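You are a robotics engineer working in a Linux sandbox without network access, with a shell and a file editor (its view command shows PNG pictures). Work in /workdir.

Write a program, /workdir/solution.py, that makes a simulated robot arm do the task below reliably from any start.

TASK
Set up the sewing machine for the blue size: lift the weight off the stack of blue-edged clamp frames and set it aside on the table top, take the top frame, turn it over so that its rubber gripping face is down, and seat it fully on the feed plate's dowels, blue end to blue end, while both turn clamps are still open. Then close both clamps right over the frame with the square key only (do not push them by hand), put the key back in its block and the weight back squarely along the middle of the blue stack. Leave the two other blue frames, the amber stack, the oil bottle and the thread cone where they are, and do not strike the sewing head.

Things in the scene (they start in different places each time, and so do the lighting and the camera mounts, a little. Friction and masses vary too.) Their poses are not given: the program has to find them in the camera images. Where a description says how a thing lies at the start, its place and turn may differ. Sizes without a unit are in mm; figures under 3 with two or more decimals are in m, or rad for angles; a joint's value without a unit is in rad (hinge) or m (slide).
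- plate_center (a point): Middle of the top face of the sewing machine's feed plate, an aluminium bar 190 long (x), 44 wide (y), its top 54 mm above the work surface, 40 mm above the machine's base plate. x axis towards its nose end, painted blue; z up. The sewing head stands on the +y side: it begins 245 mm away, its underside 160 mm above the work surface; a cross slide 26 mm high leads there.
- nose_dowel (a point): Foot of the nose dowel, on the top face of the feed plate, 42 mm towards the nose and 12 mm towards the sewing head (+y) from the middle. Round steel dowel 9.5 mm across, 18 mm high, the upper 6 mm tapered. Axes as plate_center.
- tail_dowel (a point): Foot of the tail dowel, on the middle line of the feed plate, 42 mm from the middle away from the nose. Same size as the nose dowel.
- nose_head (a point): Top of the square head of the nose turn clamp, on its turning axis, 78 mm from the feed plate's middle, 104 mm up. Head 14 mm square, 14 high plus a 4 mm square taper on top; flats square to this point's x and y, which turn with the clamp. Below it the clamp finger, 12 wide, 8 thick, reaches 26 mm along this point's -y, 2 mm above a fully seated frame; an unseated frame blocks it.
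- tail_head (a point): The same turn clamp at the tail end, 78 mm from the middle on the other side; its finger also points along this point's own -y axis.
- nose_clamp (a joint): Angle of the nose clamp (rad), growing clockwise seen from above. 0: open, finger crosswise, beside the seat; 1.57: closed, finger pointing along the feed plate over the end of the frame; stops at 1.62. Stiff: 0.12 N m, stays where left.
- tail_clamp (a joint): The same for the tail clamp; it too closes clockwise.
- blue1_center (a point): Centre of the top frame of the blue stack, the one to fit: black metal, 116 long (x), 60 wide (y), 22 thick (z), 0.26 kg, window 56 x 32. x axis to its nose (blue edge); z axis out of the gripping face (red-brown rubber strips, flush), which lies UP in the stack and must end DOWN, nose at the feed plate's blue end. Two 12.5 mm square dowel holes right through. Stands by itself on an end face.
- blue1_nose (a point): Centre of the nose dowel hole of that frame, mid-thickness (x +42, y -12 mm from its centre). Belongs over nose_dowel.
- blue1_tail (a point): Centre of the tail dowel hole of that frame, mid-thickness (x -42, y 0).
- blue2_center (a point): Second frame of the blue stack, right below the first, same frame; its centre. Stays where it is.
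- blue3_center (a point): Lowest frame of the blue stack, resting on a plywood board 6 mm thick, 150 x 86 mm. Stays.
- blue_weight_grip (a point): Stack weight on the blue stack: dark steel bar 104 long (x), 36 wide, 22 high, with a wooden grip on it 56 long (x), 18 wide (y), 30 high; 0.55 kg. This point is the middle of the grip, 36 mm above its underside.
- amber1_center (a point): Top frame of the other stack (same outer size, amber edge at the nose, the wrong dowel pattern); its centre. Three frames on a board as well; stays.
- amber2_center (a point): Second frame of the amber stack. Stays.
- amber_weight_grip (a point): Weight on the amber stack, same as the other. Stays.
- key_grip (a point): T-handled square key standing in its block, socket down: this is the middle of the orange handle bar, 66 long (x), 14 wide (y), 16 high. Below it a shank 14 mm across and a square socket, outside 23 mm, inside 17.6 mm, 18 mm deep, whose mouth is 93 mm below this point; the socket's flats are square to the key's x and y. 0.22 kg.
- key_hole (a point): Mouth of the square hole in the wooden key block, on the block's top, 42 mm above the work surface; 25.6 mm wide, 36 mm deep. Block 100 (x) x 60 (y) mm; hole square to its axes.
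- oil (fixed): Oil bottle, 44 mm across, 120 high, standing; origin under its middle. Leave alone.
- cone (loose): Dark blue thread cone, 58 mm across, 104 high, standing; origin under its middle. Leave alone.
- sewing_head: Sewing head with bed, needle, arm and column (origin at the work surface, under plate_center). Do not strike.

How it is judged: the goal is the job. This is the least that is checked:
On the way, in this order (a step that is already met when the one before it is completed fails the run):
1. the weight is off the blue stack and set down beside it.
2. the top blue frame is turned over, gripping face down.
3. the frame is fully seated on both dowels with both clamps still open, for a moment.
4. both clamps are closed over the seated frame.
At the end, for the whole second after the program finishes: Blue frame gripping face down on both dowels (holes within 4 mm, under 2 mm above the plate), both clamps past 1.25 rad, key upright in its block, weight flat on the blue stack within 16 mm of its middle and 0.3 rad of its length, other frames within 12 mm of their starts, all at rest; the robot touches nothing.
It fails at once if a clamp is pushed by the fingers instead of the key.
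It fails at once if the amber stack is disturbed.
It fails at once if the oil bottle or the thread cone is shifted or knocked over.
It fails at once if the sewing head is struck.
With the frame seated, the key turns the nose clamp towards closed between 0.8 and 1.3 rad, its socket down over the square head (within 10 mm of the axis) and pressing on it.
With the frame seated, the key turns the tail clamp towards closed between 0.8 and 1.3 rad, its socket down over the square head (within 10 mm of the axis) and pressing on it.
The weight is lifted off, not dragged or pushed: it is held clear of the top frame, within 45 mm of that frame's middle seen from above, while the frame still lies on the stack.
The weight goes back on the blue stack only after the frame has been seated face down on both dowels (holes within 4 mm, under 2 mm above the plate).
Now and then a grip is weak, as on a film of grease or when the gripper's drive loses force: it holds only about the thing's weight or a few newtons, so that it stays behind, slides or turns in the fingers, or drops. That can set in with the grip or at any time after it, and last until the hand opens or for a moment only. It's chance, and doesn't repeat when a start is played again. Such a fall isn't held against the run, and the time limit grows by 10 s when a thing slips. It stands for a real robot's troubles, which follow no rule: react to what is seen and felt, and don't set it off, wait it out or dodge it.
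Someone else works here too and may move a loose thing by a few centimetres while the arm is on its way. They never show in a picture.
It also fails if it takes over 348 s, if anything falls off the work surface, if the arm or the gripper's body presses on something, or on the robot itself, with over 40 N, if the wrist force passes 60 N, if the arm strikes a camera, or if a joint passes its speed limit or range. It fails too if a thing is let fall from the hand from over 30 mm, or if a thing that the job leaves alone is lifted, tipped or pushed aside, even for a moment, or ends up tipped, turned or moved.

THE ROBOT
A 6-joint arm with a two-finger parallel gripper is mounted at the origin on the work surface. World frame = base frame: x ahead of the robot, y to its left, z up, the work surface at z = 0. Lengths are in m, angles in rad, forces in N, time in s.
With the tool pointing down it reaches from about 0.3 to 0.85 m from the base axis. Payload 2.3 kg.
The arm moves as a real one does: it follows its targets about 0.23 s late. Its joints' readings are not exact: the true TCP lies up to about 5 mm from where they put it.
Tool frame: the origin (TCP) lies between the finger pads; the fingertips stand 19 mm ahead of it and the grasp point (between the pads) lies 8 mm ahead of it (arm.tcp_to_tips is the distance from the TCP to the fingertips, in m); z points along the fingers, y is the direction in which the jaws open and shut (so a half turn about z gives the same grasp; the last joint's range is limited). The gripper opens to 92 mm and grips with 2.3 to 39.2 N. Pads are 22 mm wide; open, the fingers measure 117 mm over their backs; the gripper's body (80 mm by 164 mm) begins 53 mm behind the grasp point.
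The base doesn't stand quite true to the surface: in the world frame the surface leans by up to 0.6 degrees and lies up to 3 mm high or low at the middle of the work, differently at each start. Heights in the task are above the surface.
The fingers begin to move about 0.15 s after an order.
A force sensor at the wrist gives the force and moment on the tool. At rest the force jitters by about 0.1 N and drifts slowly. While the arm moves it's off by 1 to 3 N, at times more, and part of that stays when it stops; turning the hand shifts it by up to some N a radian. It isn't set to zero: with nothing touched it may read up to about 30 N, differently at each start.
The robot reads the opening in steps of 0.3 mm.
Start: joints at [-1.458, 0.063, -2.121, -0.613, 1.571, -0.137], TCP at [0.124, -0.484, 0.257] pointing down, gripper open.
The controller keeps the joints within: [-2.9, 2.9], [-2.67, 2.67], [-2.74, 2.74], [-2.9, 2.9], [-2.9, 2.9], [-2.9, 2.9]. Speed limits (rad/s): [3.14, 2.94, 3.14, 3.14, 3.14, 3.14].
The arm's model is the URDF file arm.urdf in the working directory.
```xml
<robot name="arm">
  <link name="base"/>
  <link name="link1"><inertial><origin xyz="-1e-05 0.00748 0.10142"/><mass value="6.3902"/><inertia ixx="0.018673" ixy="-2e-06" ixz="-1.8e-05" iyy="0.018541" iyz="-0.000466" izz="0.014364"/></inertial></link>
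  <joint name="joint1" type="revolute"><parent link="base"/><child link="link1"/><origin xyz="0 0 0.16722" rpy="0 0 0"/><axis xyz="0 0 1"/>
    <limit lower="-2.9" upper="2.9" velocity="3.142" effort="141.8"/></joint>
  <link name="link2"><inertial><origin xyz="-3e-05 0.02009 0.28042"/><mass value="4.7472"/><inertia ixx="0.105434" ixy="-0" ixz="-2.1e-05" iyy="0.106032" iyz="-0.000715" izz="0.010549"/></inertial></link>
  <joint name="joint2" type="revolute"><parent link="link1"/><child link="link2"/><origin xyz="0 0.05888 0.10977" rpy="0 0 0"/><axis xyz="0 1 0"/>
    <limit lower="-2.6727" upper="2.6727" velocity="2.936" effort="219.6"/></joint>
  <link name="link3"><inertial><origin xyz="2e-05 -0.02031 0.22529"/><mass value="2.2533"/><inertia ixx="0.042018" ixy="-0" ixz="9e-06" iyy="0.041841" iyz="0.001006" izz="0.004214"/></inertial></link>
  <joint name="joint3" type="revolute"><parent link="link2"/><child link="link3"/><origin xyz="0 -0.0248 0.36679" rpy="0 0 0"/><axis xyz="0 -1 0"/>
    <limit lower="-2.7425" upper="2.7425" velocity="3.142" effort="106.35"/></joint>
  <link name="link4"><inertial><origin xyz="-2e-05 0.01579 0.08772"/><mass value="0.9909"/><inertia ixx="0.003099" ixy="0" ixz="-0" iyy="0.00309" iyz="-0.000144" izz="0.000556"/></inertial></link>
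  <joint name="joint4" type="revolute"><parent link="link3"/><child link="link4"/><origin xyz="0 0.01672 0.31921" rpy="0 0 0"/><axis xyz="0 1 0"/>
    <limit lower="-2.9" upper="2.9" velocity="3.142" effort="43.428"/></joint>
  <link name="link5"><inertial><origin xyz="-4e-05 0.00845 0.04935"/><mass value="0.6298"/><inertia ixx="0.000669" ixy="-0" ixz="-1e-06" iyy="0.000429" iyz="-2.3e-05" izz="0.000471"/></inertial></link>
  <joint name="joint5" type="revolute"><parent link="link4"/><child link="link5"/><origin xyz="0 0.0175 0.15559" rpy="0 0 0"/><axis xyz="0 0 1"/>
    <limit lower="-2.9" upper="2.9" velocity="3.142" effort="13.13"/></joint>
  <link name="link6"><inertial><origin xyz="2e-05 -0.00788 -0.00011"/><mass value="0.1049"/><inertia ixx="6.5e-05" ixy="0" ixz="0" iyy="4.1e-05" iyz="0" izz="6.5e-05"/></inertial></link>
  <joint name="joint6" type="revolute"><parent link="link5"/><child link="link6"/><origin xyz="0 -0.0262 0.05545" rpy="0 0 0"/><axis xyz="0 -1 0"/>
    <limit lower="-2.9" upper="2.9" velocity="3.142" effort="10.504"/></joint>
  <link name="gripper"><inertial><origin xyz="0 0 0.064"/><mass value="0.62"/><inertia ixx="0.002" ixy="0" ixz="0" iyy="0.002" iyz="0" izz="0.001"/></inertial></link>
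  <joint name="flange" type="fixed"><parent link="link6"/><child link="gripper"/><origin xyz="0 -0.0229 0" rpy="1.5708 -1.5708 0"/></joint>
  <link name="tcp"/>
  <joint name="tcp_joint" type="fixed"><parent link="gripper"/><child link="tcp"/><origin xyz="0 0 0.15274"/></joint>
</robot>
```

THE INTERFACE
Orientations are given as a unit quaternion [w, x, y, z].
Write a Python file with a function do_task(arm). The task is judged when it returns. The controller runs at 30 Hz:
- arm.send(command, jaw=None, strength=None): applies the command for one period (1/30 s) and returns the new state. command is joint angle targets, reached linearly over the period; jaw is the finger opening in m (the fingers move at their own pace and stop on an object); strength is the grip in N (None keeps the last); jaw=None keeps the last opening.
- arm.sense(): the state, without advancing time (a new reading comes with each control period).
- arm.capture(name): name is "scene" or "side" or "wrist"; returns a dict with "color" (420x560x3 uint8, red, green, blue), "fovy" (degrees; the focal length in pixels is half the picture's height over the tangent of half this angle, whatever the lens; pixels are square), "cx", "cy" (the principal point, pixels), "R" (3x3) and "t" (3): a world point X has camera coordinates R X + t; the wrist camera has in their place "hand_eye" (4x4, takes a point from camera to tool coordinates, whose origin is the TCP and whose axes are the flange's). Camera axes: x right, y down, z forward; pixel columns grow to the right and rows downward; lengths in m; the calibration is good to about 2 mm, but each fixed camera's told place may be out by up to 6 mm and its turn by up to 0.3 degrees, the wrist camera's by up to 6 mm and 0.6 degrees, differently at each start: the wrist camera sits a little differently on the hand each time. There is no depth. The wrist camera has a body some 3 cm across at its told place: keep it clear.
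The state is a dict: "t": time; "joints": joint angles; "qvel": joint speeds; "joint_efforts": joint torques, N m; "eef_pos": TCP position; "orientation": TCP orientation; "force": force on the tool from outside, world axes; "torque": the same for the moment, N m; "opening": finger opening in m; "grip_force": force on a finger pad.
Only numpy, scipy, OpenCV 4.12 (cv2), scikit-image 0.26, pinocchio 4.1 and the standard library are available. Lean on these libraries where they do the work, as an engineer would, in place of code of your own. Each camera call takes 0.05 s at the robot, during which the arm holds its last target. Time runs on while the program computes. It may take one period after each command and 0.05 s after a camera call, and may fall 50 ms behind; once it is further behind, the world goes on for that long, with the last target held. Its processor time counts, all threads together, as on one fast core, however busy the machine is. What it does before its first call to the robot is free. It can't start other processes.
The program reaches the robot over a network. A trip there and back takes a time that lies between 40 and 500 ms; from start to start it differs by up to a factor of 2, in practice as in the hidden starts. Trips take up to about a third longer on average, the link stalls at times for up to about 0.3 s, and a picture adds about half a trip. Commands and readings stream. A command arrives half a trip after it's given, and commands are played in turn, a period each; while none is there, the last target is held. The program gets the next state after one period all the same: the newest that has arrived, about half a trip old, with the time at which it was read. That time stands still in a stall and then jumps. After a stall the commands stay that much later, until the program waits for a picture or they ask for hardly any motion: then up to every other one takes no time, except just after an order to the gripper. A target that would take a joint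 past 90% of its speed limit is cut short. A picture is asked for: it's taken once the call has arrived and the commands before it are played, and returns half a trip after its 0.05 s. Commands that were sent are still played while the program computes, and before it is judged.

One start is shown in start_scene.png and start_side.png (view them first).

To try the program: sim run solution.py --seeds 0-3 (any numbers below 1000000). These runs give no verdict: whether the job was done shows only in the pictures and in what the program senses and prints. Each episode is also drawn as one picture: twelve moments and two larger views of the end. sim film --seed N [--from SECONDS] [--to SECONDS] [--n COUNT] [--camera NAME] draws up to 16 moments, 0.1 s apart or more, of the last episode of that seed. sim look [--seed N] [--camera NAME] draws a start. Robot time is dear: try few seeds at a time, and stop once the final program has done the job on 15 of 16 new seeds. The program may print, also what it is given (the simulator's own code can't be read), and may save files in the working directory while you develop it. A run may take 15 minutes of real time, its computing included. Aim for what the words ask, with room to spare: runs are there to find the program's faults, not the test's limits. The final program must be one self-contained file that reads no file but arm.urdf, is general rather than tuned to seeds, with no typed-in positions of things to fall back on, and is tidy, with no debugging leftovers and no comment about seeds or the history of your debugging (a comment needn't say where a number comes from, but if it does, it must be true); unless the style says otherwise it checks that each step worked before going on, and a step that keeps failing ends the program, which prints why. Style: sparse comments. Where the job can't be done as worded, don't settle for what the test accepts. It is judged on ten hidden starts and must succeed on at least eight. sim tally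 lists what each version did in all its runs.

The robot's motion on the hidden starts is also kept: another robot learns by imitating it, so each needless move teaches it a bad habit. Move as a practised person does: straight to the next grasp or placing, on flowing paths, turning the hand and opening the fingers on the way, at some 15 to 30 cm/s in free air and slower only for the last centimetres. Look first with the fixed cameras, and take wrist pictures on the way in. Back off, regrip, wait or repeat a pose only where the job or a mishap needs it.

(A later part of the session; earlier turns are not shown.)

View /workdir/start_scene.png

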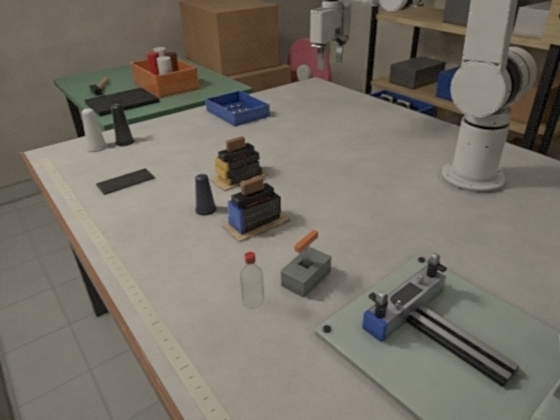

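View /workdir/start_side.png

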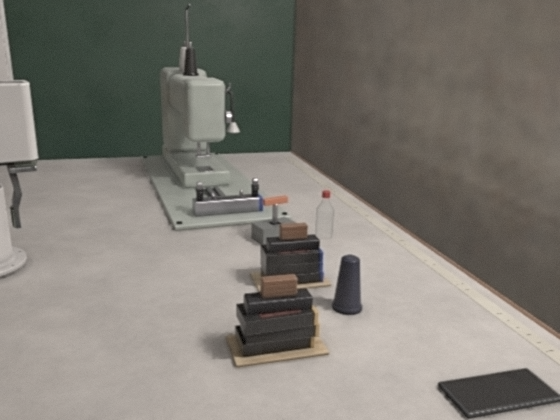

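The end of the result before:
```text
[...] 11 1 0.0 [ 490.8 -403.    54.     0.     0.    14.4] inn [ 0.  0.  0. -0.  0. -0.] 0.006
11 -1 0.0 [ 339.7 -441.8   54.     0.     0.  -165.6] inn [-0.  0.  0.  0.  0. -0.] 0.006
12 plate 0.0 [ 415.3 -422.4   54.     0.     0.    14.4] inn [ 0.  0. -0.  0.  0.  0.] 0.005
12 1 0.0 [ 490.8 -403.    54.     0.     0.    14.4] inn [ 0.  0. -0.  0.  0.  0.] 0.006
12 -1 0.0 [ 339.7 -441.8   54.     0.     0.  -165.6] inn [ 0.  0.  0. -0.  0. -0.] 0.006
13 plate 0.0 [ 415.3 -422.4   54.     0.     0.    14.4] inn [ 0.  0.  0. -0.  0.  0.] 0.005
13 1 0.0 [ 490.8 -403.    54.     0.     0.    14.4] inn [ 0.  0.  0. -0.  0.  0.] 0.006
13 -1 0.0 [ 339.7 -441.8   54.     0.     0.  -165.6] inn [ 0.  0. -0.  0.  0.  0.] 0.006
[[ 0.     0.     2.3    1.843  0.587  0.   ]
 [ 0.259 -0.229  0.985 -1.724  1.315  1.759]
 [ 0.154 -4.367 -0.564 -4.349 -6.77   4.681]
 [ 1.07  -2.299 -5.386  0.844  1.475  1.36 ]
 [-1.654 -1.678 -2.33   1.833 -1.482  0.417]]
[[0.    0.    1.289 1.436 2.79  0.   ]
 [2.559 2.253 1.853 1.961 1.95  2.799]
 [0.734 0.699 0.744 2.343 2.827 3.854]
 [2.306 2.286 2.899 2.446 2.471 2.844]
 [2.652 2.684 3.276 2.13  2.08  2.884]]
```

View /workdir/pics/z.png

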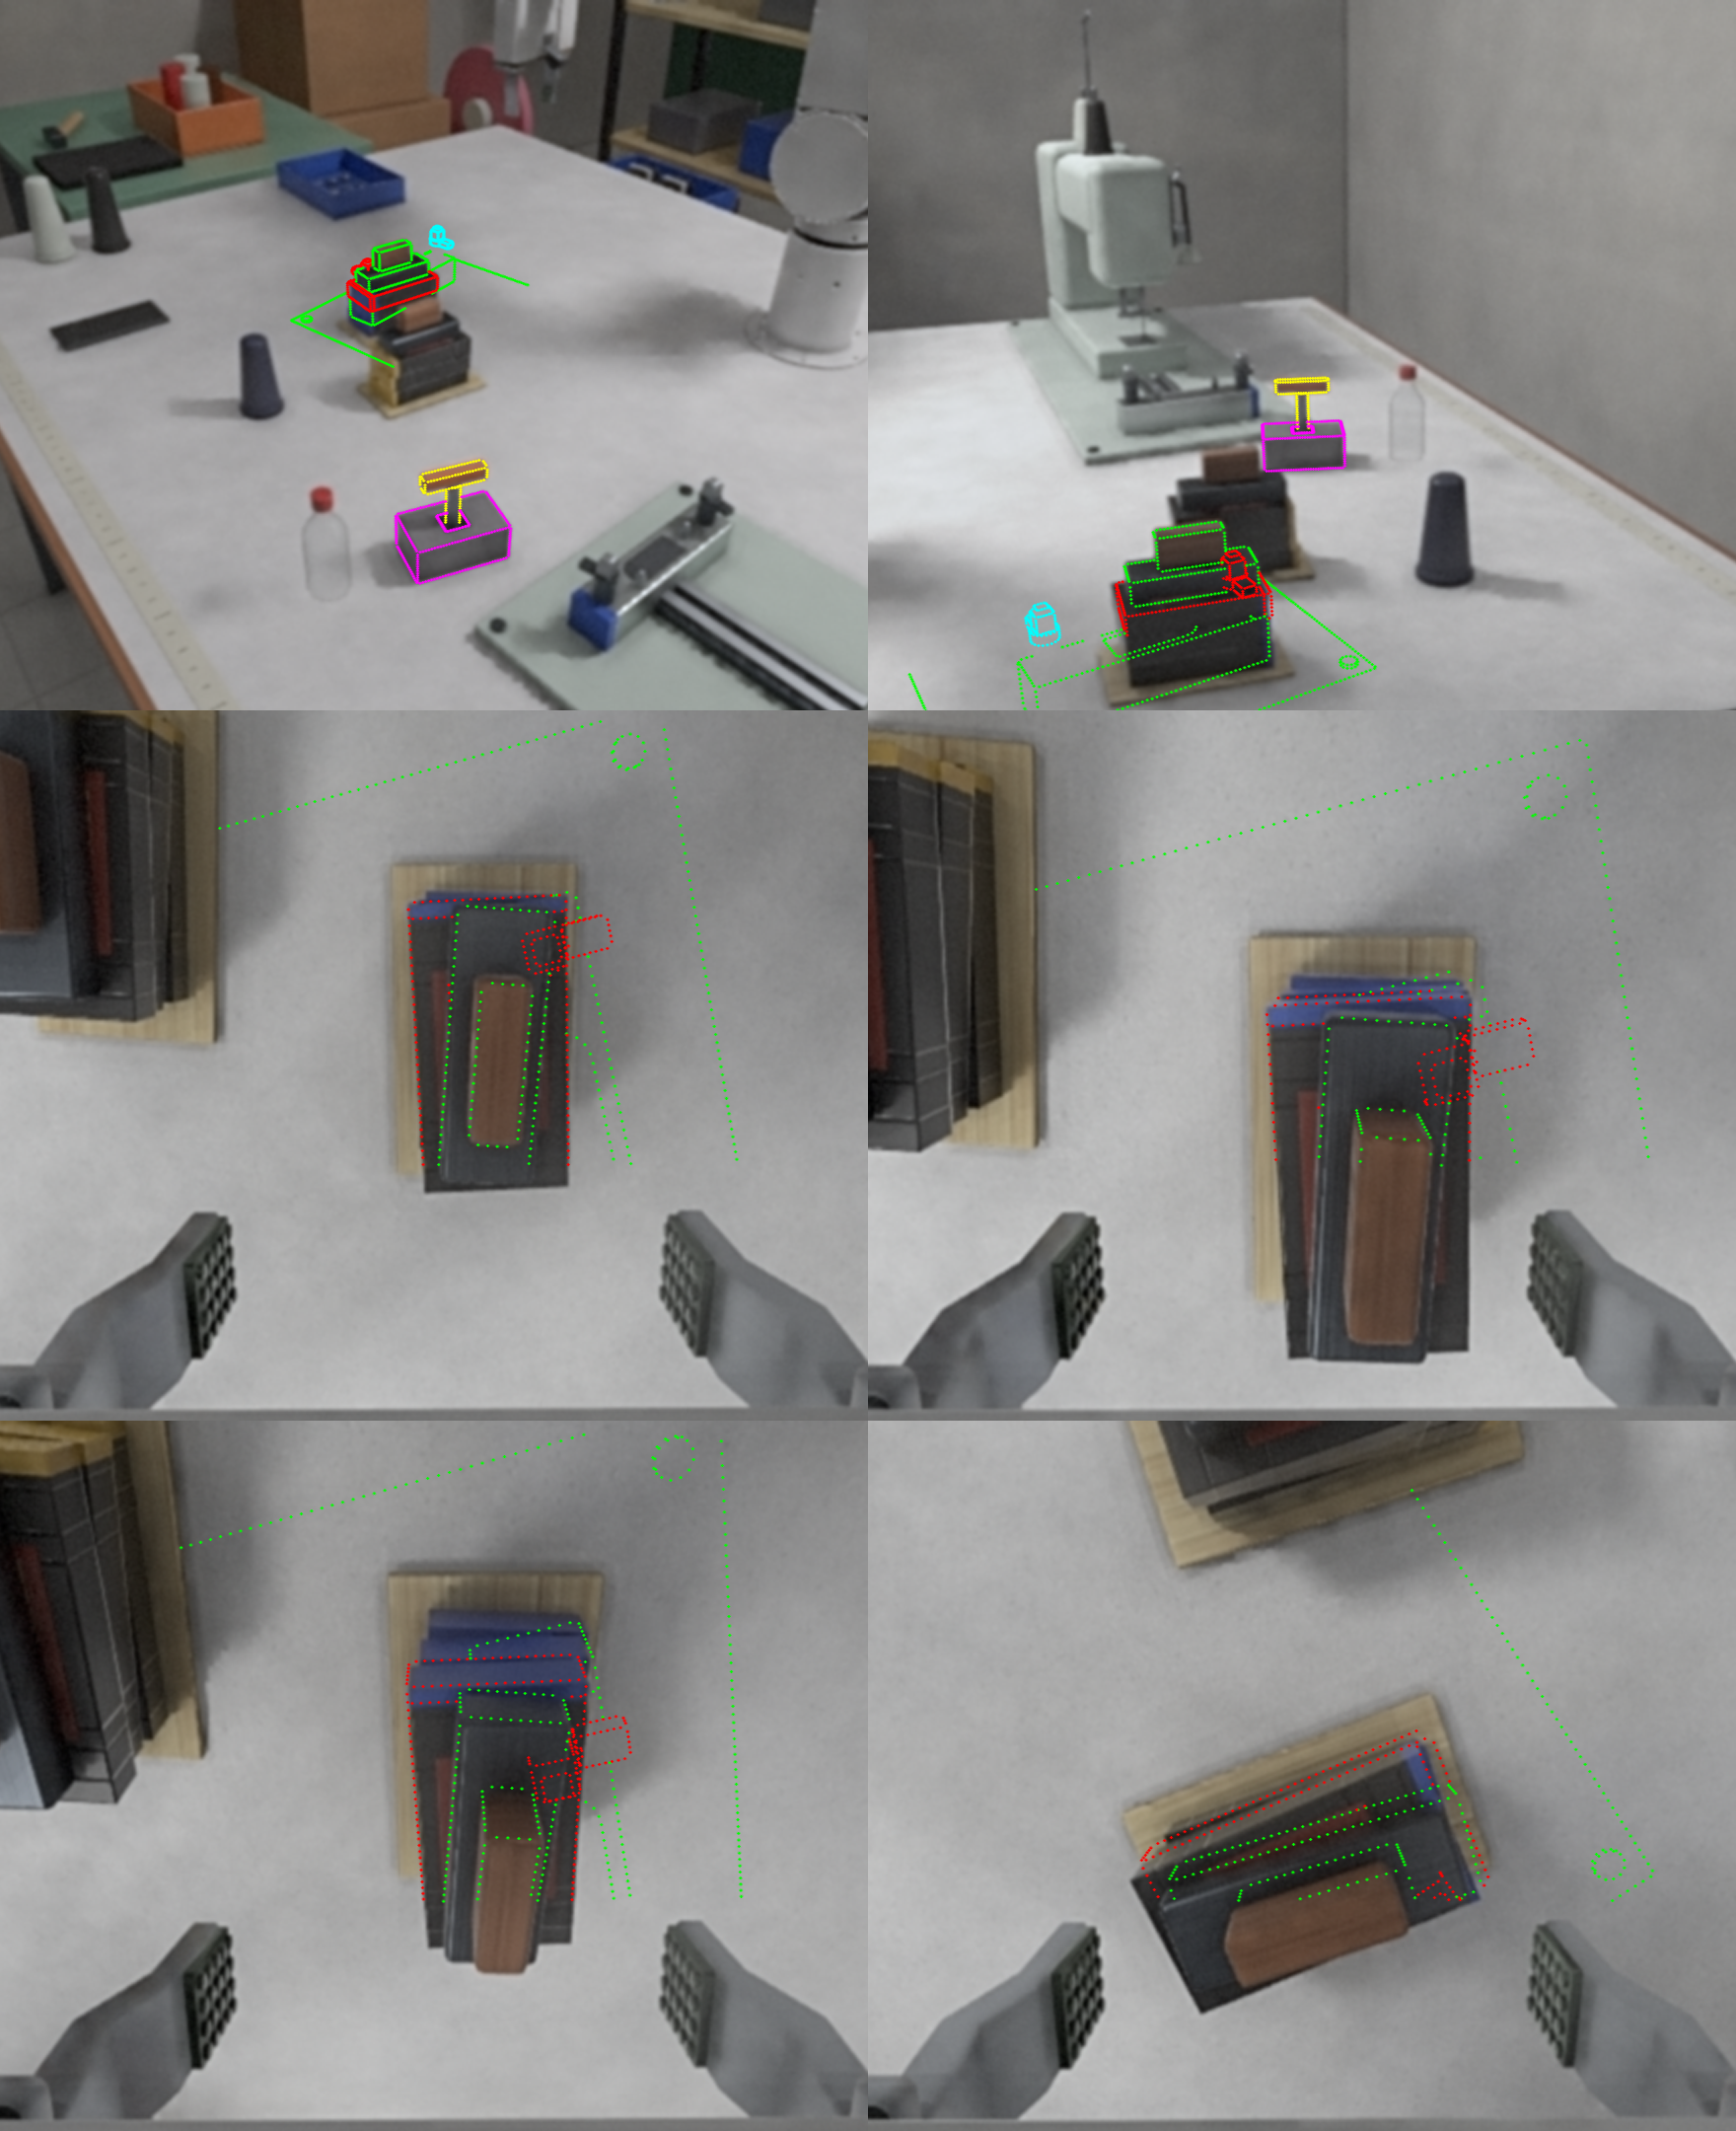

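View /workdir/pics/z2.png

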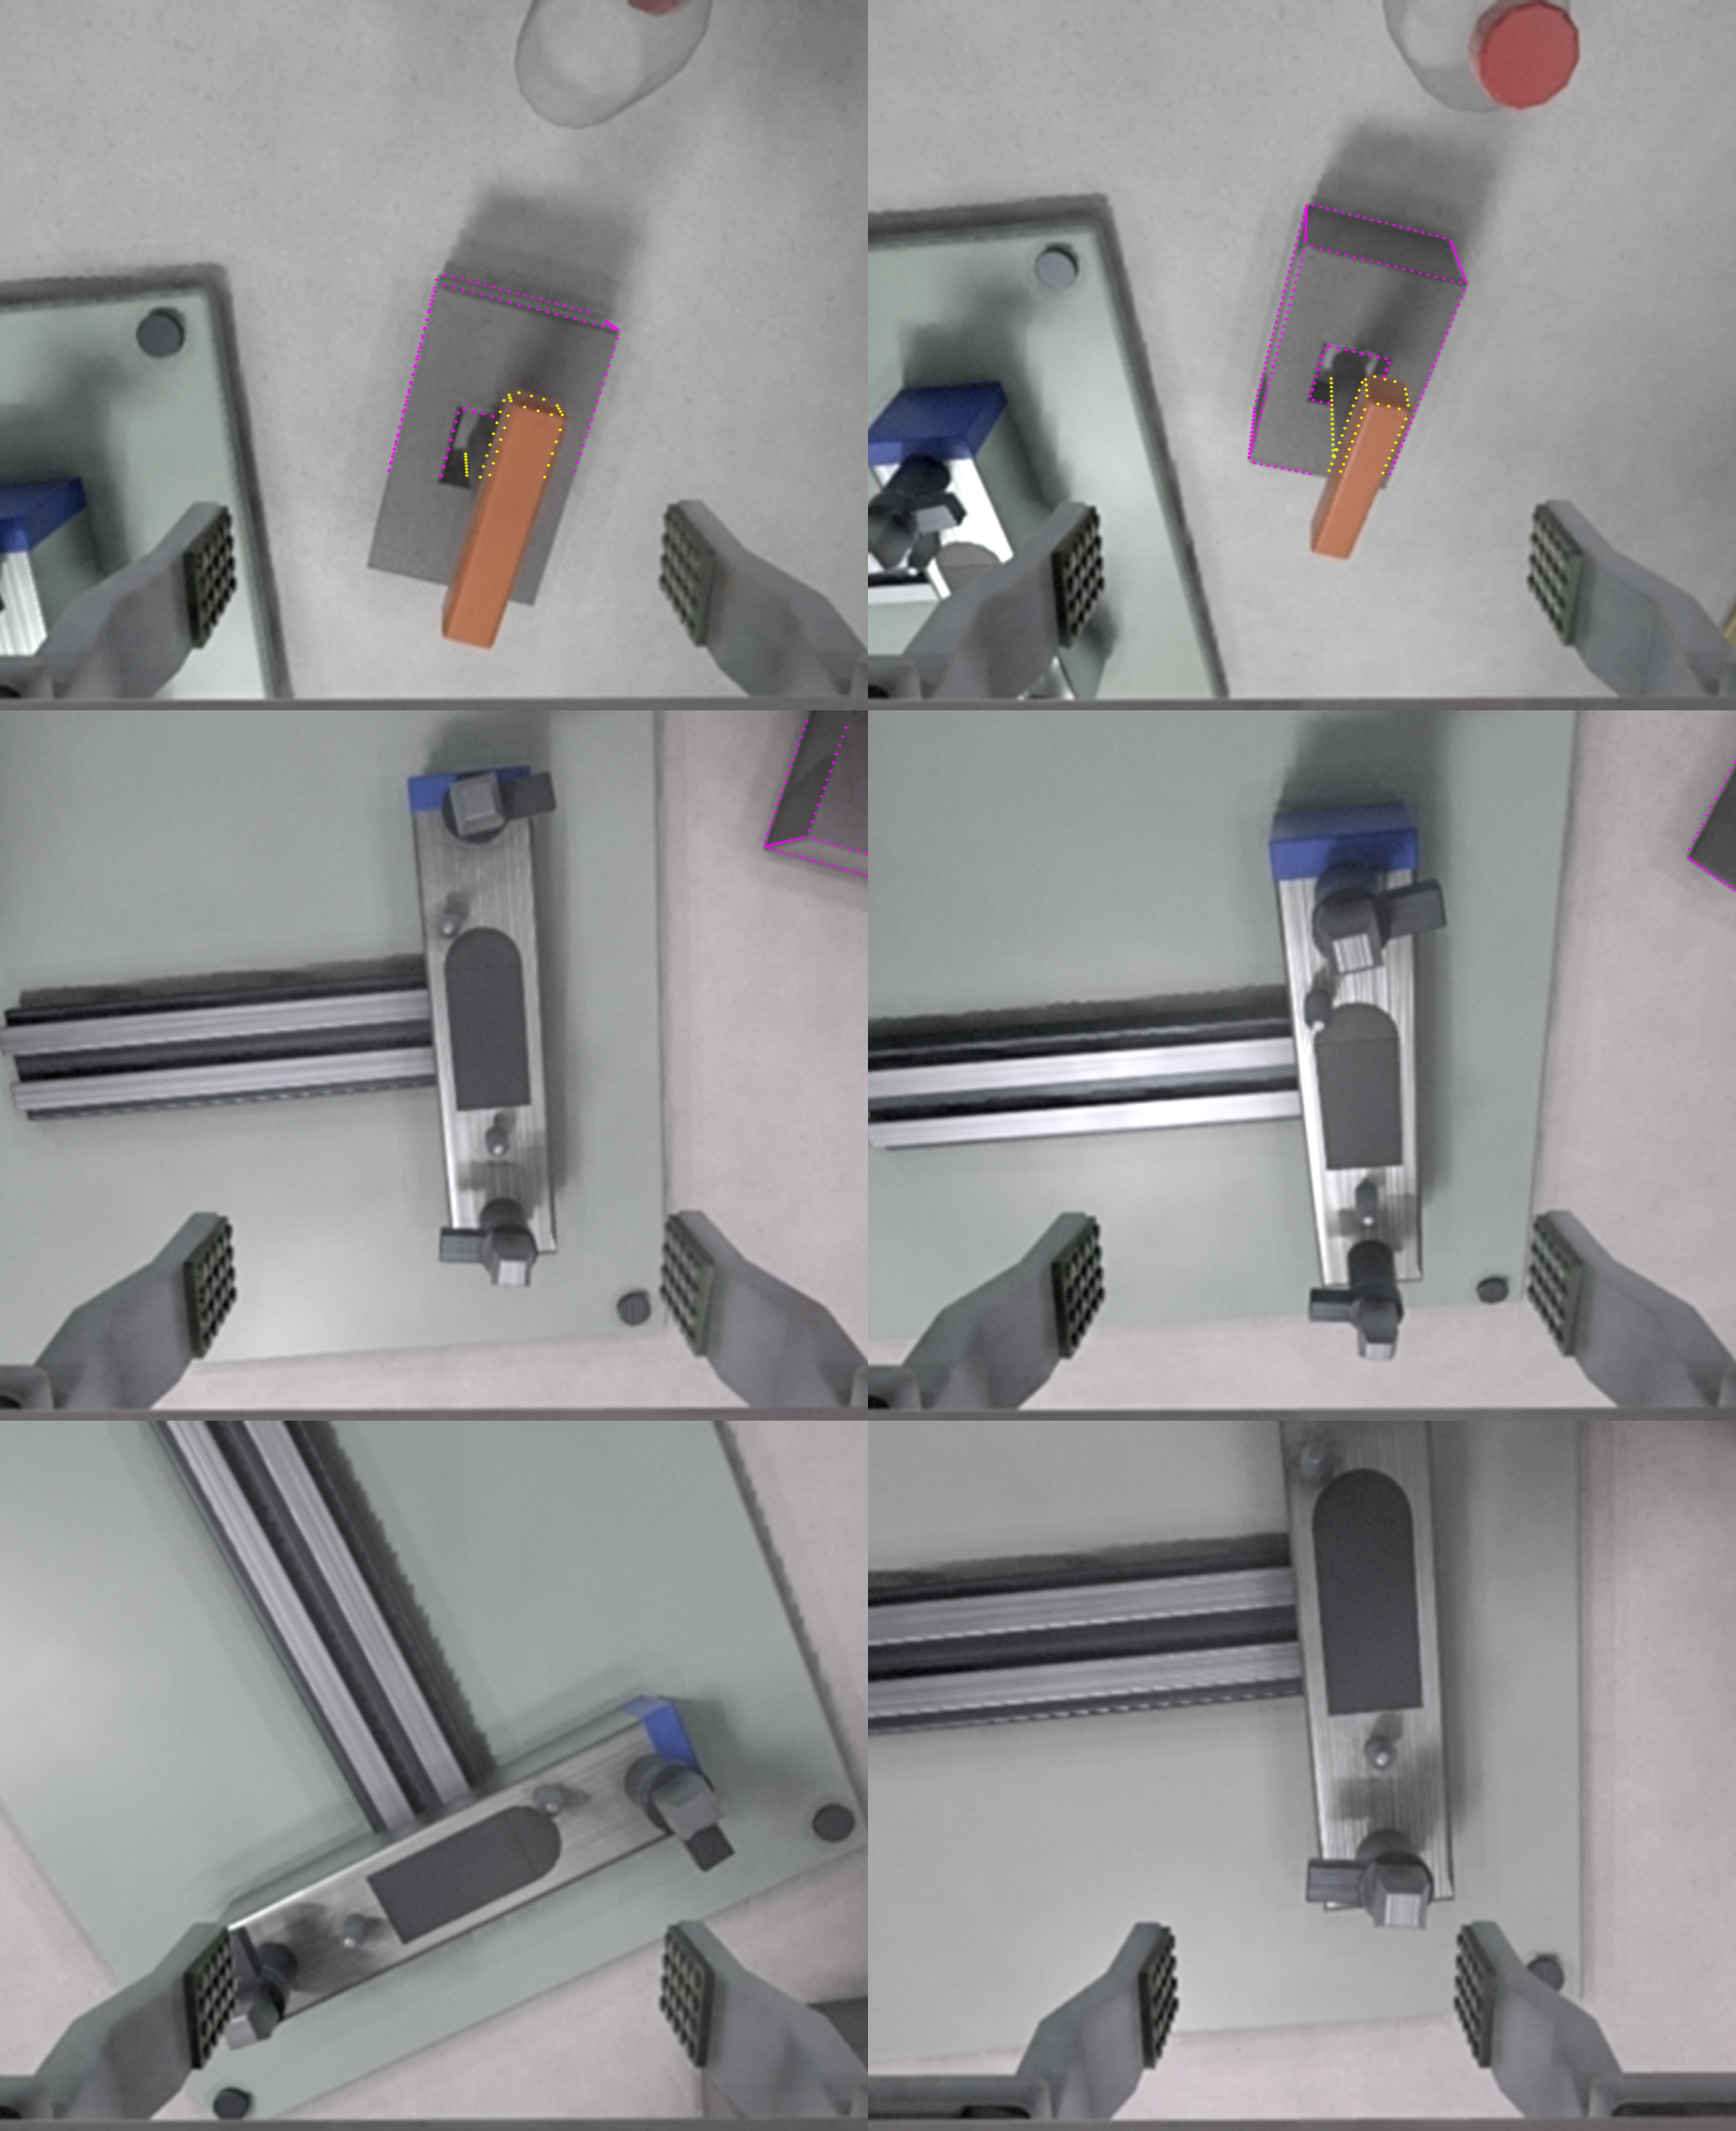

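```bash
cd /workdir; python - <<'E'
import re
p='src/d_world.py';s=open(p).read()
a=s.index('        turns = np.array([level');b=s.index('        found = [self.search')
s=s[:a]+'''        turns = np.array([level((0, 0, 0), a) for a in np.arange(0, 2 * np.pi, np.pi / 18)])
        starts = []
        for rest in rests:
            at = carry(rest, mark)
            for point in np.concatenate([self.sightings(v, colour, at[2]) for v in views]):
                poses = turns @ rest
                poses[:, :3, 3] += point - turns[:, :3, :3] @ at
                score = sum(likeness(v, shape, inv(self.camera(v)) @ poses, None, 2.5) for v in views)
                starts.append((score.max(), poses[score.argmax()]))
        starts = [T for _, T in sorted(starts, key=lambda s: -s[0])[:keep]]
'''+s[b:]
s=s.replace('planar(12 * MM, 0.25), but, rounds=4, count=60','planar(15 * MM, 0.25), but, rounds=4, count=100')
open(p,'w').write(s)
p='src/b_shapes.py';s=open(p).read()
s=s.replace("boxes = [[(-40, -82, -135), (40, 82, -45)]]","boxes = [[(-24, -82, -135), (24, 82, -70)], [(-12, -82, -70), (12, 82, -45)]]")
open(p,'w').write(s)
p='src/c_vision.py';s=open(p).read()
s=s.replace('''    return v, information, np.mean((np.abs(gap - A @ step) < 1.2) & (strength > 0.007))''','''    lined_up = agreement(sample(view.blurred("grain", 1.0), (view.project(X) + n * gap[:, None])[None])[0], n)
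    return v, information, np.mean((np.abs(gap - A @ step) < 1.2) & (lined_up > 0.2))''')
s=s.replace('''    agree = grain[..., 0] * (n[..., 0] ** 2 - n[..., 1] ** 2) + grain[..., 1] * 2 * n[..., 0] * n[..., 1]
    return 2 * (agree * shown)''','''    return 2 * (agreement(grain, n) * shown)''')
s=s.replace('''def hidden(''','''def agreement(grain, n):
    return grain[..., 0] * (n[..., 0] ** 2 - n[..., 1] ** 2) + grain[..., 1] * 2 * n[..., 0] * n[..., 1]


def hidden(''')
open(p,'w').write(s)
E
sed -i 's/if i in(0,4,8):g,sc=w.search(\[v\],th\[n\].shape,T0,planar(.02,.25)/if 1:g,sc=w.search([v],th[n].shape,T0,planar(.02,.25)/; s/.054,2)/.054,3)/' dev/t2.py
cat >> dev/t2.py <<'E'
pickle.dump(w.x[12:18],open('data/he1.pkl','wb'))
S=d['shots'];sheet([cv2.resize(S[i]['color'][240:365,x:x+180],None,fx=5,fy=5,interpolation=cv2.INTER_CUBIC) for i,x in ((0,30),(0,370),(13,70),(13,330),(14,190),(12,190))],2,'z3')
E
python dev/t2.py
```

View /workdir/pics/z2.png

View /workdir/pics/z3.png

```text
scene plate 0.8912037037037037 [568.3 212.5  54.   -0.   -0.    5.4]
scene block 0.8506224066390041 [682.1  48.   42.   -0.    0.  166.8]
scene key 0.8141592920353983 [683.3  48.7  99.    0.   -0.  165.7]
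side plate 0.5798525798525799 [567.3 210.8  54.   -0.    0.    5.3]
side block 0.7489878542510121 [682.7  48.8  42.    0.    0.  166.4]
side key 0.7222222222222222 [684.   50.3  99.    0.    0.  165.8]
0 w 0.75 [ 452.1 -385.9  108.     0.     0.    -3.4] inn [-7.4  2.5  2.9  0.   0.1 -3.5] 0.094
0 f 0.97 [ 451.7 -386.8   61.     0.     0.     2.6] inn [-8.9  1.5 -0.9  0.1  0.3  2.6] 0.062
1 w 0.84 [ 455.5 -385.5  108.     0.    -0.    -3.4] inn [ 0.9  0.2 -0.4 -0.1  0.3  0. ] 0.062
1 f 0.98 [ 450.8 -386.7   61.     0.     0.     2.6] inn [-1.1 -0.1 -0.6  0.  -0.3 -0.1] 0.057
2 w 0.73 [ 458.  -386.4  108.     0.     0.    -3.7] inn [-0.1 -0.4  1.4 -0.1  0.1  0. ] 0.062
2 f 0.94 [ 456.2 -387.4   61.     0.     0.     2.3] inn [-0.3 -0.5  0.1 -0.   0.1 -0. ] 0.059
3 w 0.6 [ 458.9 -391.5  108.     0.     0.    -3.6] inn [-4.9 -2.9  0.1  0.   0.1  0. ] 0.064
3 f 0.78 [ 455.8 -391.9   61.     0.     0.     2.6] inn [-0.4  0.5  0.1  0.   0.1  0. ] 0.059
4 block 0.85 [682.6  46.2  42.   -0.    0.  165.8] inn [-1.4  3.6  1.1 -0.1  0.  -0.8] 0.037
4 key 0.81 [682.6  46.8  99.    0.    0.  164.5] inn [ 0.8  1.  -0.2  0.   0.  -1.3] 0.055
5 block 0.87 [682.4  46.   42.    0.   -0.  165.8] inn [-0.1  0.4 -0.3  0.  -0.   0.1] 0.046
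5 key 0.77 [682.4  46.2  99.    0.    0.  164.2] inn [-0.2  0.5 -0.3  0.  -0.   0.1] 0.05
6 block 0.87 [681.7  46.1  42.    0.   -0.  165.6] inn [ 0.3  0.1  0.1 -0.   0.   0. ] 0.047
6 key 0.82 [681.7  46.3  99.    0.    0.  164.2] inn [ 0.   0.3  0.  -0.   0.   0.1] 0.05
7 block 0.88 [681.5  46.3  42.    0.    0.  165.4] inn [0.  0.  0.1 0.  0.  0. ] 0.044
7 key 0.8 [681.6  46.1  99.    0.    0.  164.2] inn [ 0.2  0.1  0.  -0.   0.   0. ] 0.056
8 plate 0.65 [567.2 210.6  54.    0.   -0.    5.1] inn [ 1.4  0.3 -0.1  0.  -0.1 -0.1] 0.075
8 1 0.8 [644.6 217.3  54.    0.   -0.   13.3] inn [-0.2 -0.3  0.1  0.  -0.1  8.1] 0.034
8 -1 0.64 [488.4 203.6  54.   -0.    0.  179.3] inn [ 0.3 -0.1  0.3 -0.   0.1 -5.8] 0.033
9 plate 0.57 [566.  210.2  54.    0.   -0.    5. ] inn [-0.  -0.2 -0.1  0.1  0.   0. ] 0.07
9 1 0.71 [643.7 216.9  54.1   0.   -0.   13.5] inn [ 0.1 -0.2  0.   0.1  0.   0.2] 0.035
9 -1 0.0 [488.2 203.4  54.   -0.    0.  179.3] inn [-0. -0.  0. -0.  0. -0.] 0.016
10 plate 0.65 [565.8 210.1  54.    0.   -0.    5. ] inn [-0.  -0.   0.1  0.   0.   0. ] 0.074
10 1 0.67 [643.7 216.9  54.    0.   -0.   13.4] inn [ 0.1 -0.  -0.  -0.   0.  -0.1] 0.034
10 -1 0.58 [488.2 203.5  54.1  -0.    0.  179.1] inn [ 0.  -0.   0.2 -0.  -0.  -0.1] 0.034
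11 plate 0.79 [566.3 210.1  54.    0.    0.    5. ] inn [-0.2  0.1 -0.3  0.1  0.1  0. ] 0.075
11 1 0.64 [644.1 217.3  54.    0.    0.   13.6] inn [ 0.3  0.1 -0.1 -0.   0.1  0.1] 0.033
11 -1 0.71 [488.3 203.5  54.1  -0.    0.  179.5] inn [ 0.2 -0.   0.1 -0.   0.   0.3] 0.035
12 plate 0.69 [566.1 210.3  54.    0.    0.    5.1] inn [-0.  0. -0.  0.  0. -0.] 0.074
12 1 0.61 [643.7 217.2  54.    0.    0.   13.5] inn [-0.  -0.1  0.   0.  -0.  -0. ] 0.035
12 -1 0.0 [488.  203.6  54.1  -0.    0.  179.5] inn [ 0. -0.  0.  0.  0. -0.] 0.015
13 plate 0.72 [565.8 210.4  54.    0.    0.    5. ] inn [-0.  0. -0.  0.  0. -0.] 0.077
13 1 0.0 [643.6 217.2  54.    0.    0.   13.5] inn [-0.  0.  0.  0.  0. -0.] 0.028
13 -1 0.54 [488.  203.5  54.1  -0.    0.  179.5] inn [ 0.1  0.1  0.  -0.   0.  -0. ] 0.036
[[ 0.     0.    -0.156  2.959 -6.201  0.   ]
 [ 3.746  0.39   2.305  0.182  5.678  1.656]
 [ 3.793 -3.334 -2.594 -1.173  2.932  6.996]
 [-0.537 -3.436 -2.822  1.704  1.509  0.533]
 [-1.619 -2.088 -2.289  1.979 -0.961  1.28 ]]
[[0.    0.    1.083 0.601 1.662 0.   ]
 [2.263 2.    1.58  1.459 1.343 2.693]
 [0.44  0.453 0.557 1.398 1.573 2.803]
 [2.179 2.176 2.24  2.321 2.274 2.498]
 [2.601 2.611 2.984 1.991 1.988 2.614]]
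```

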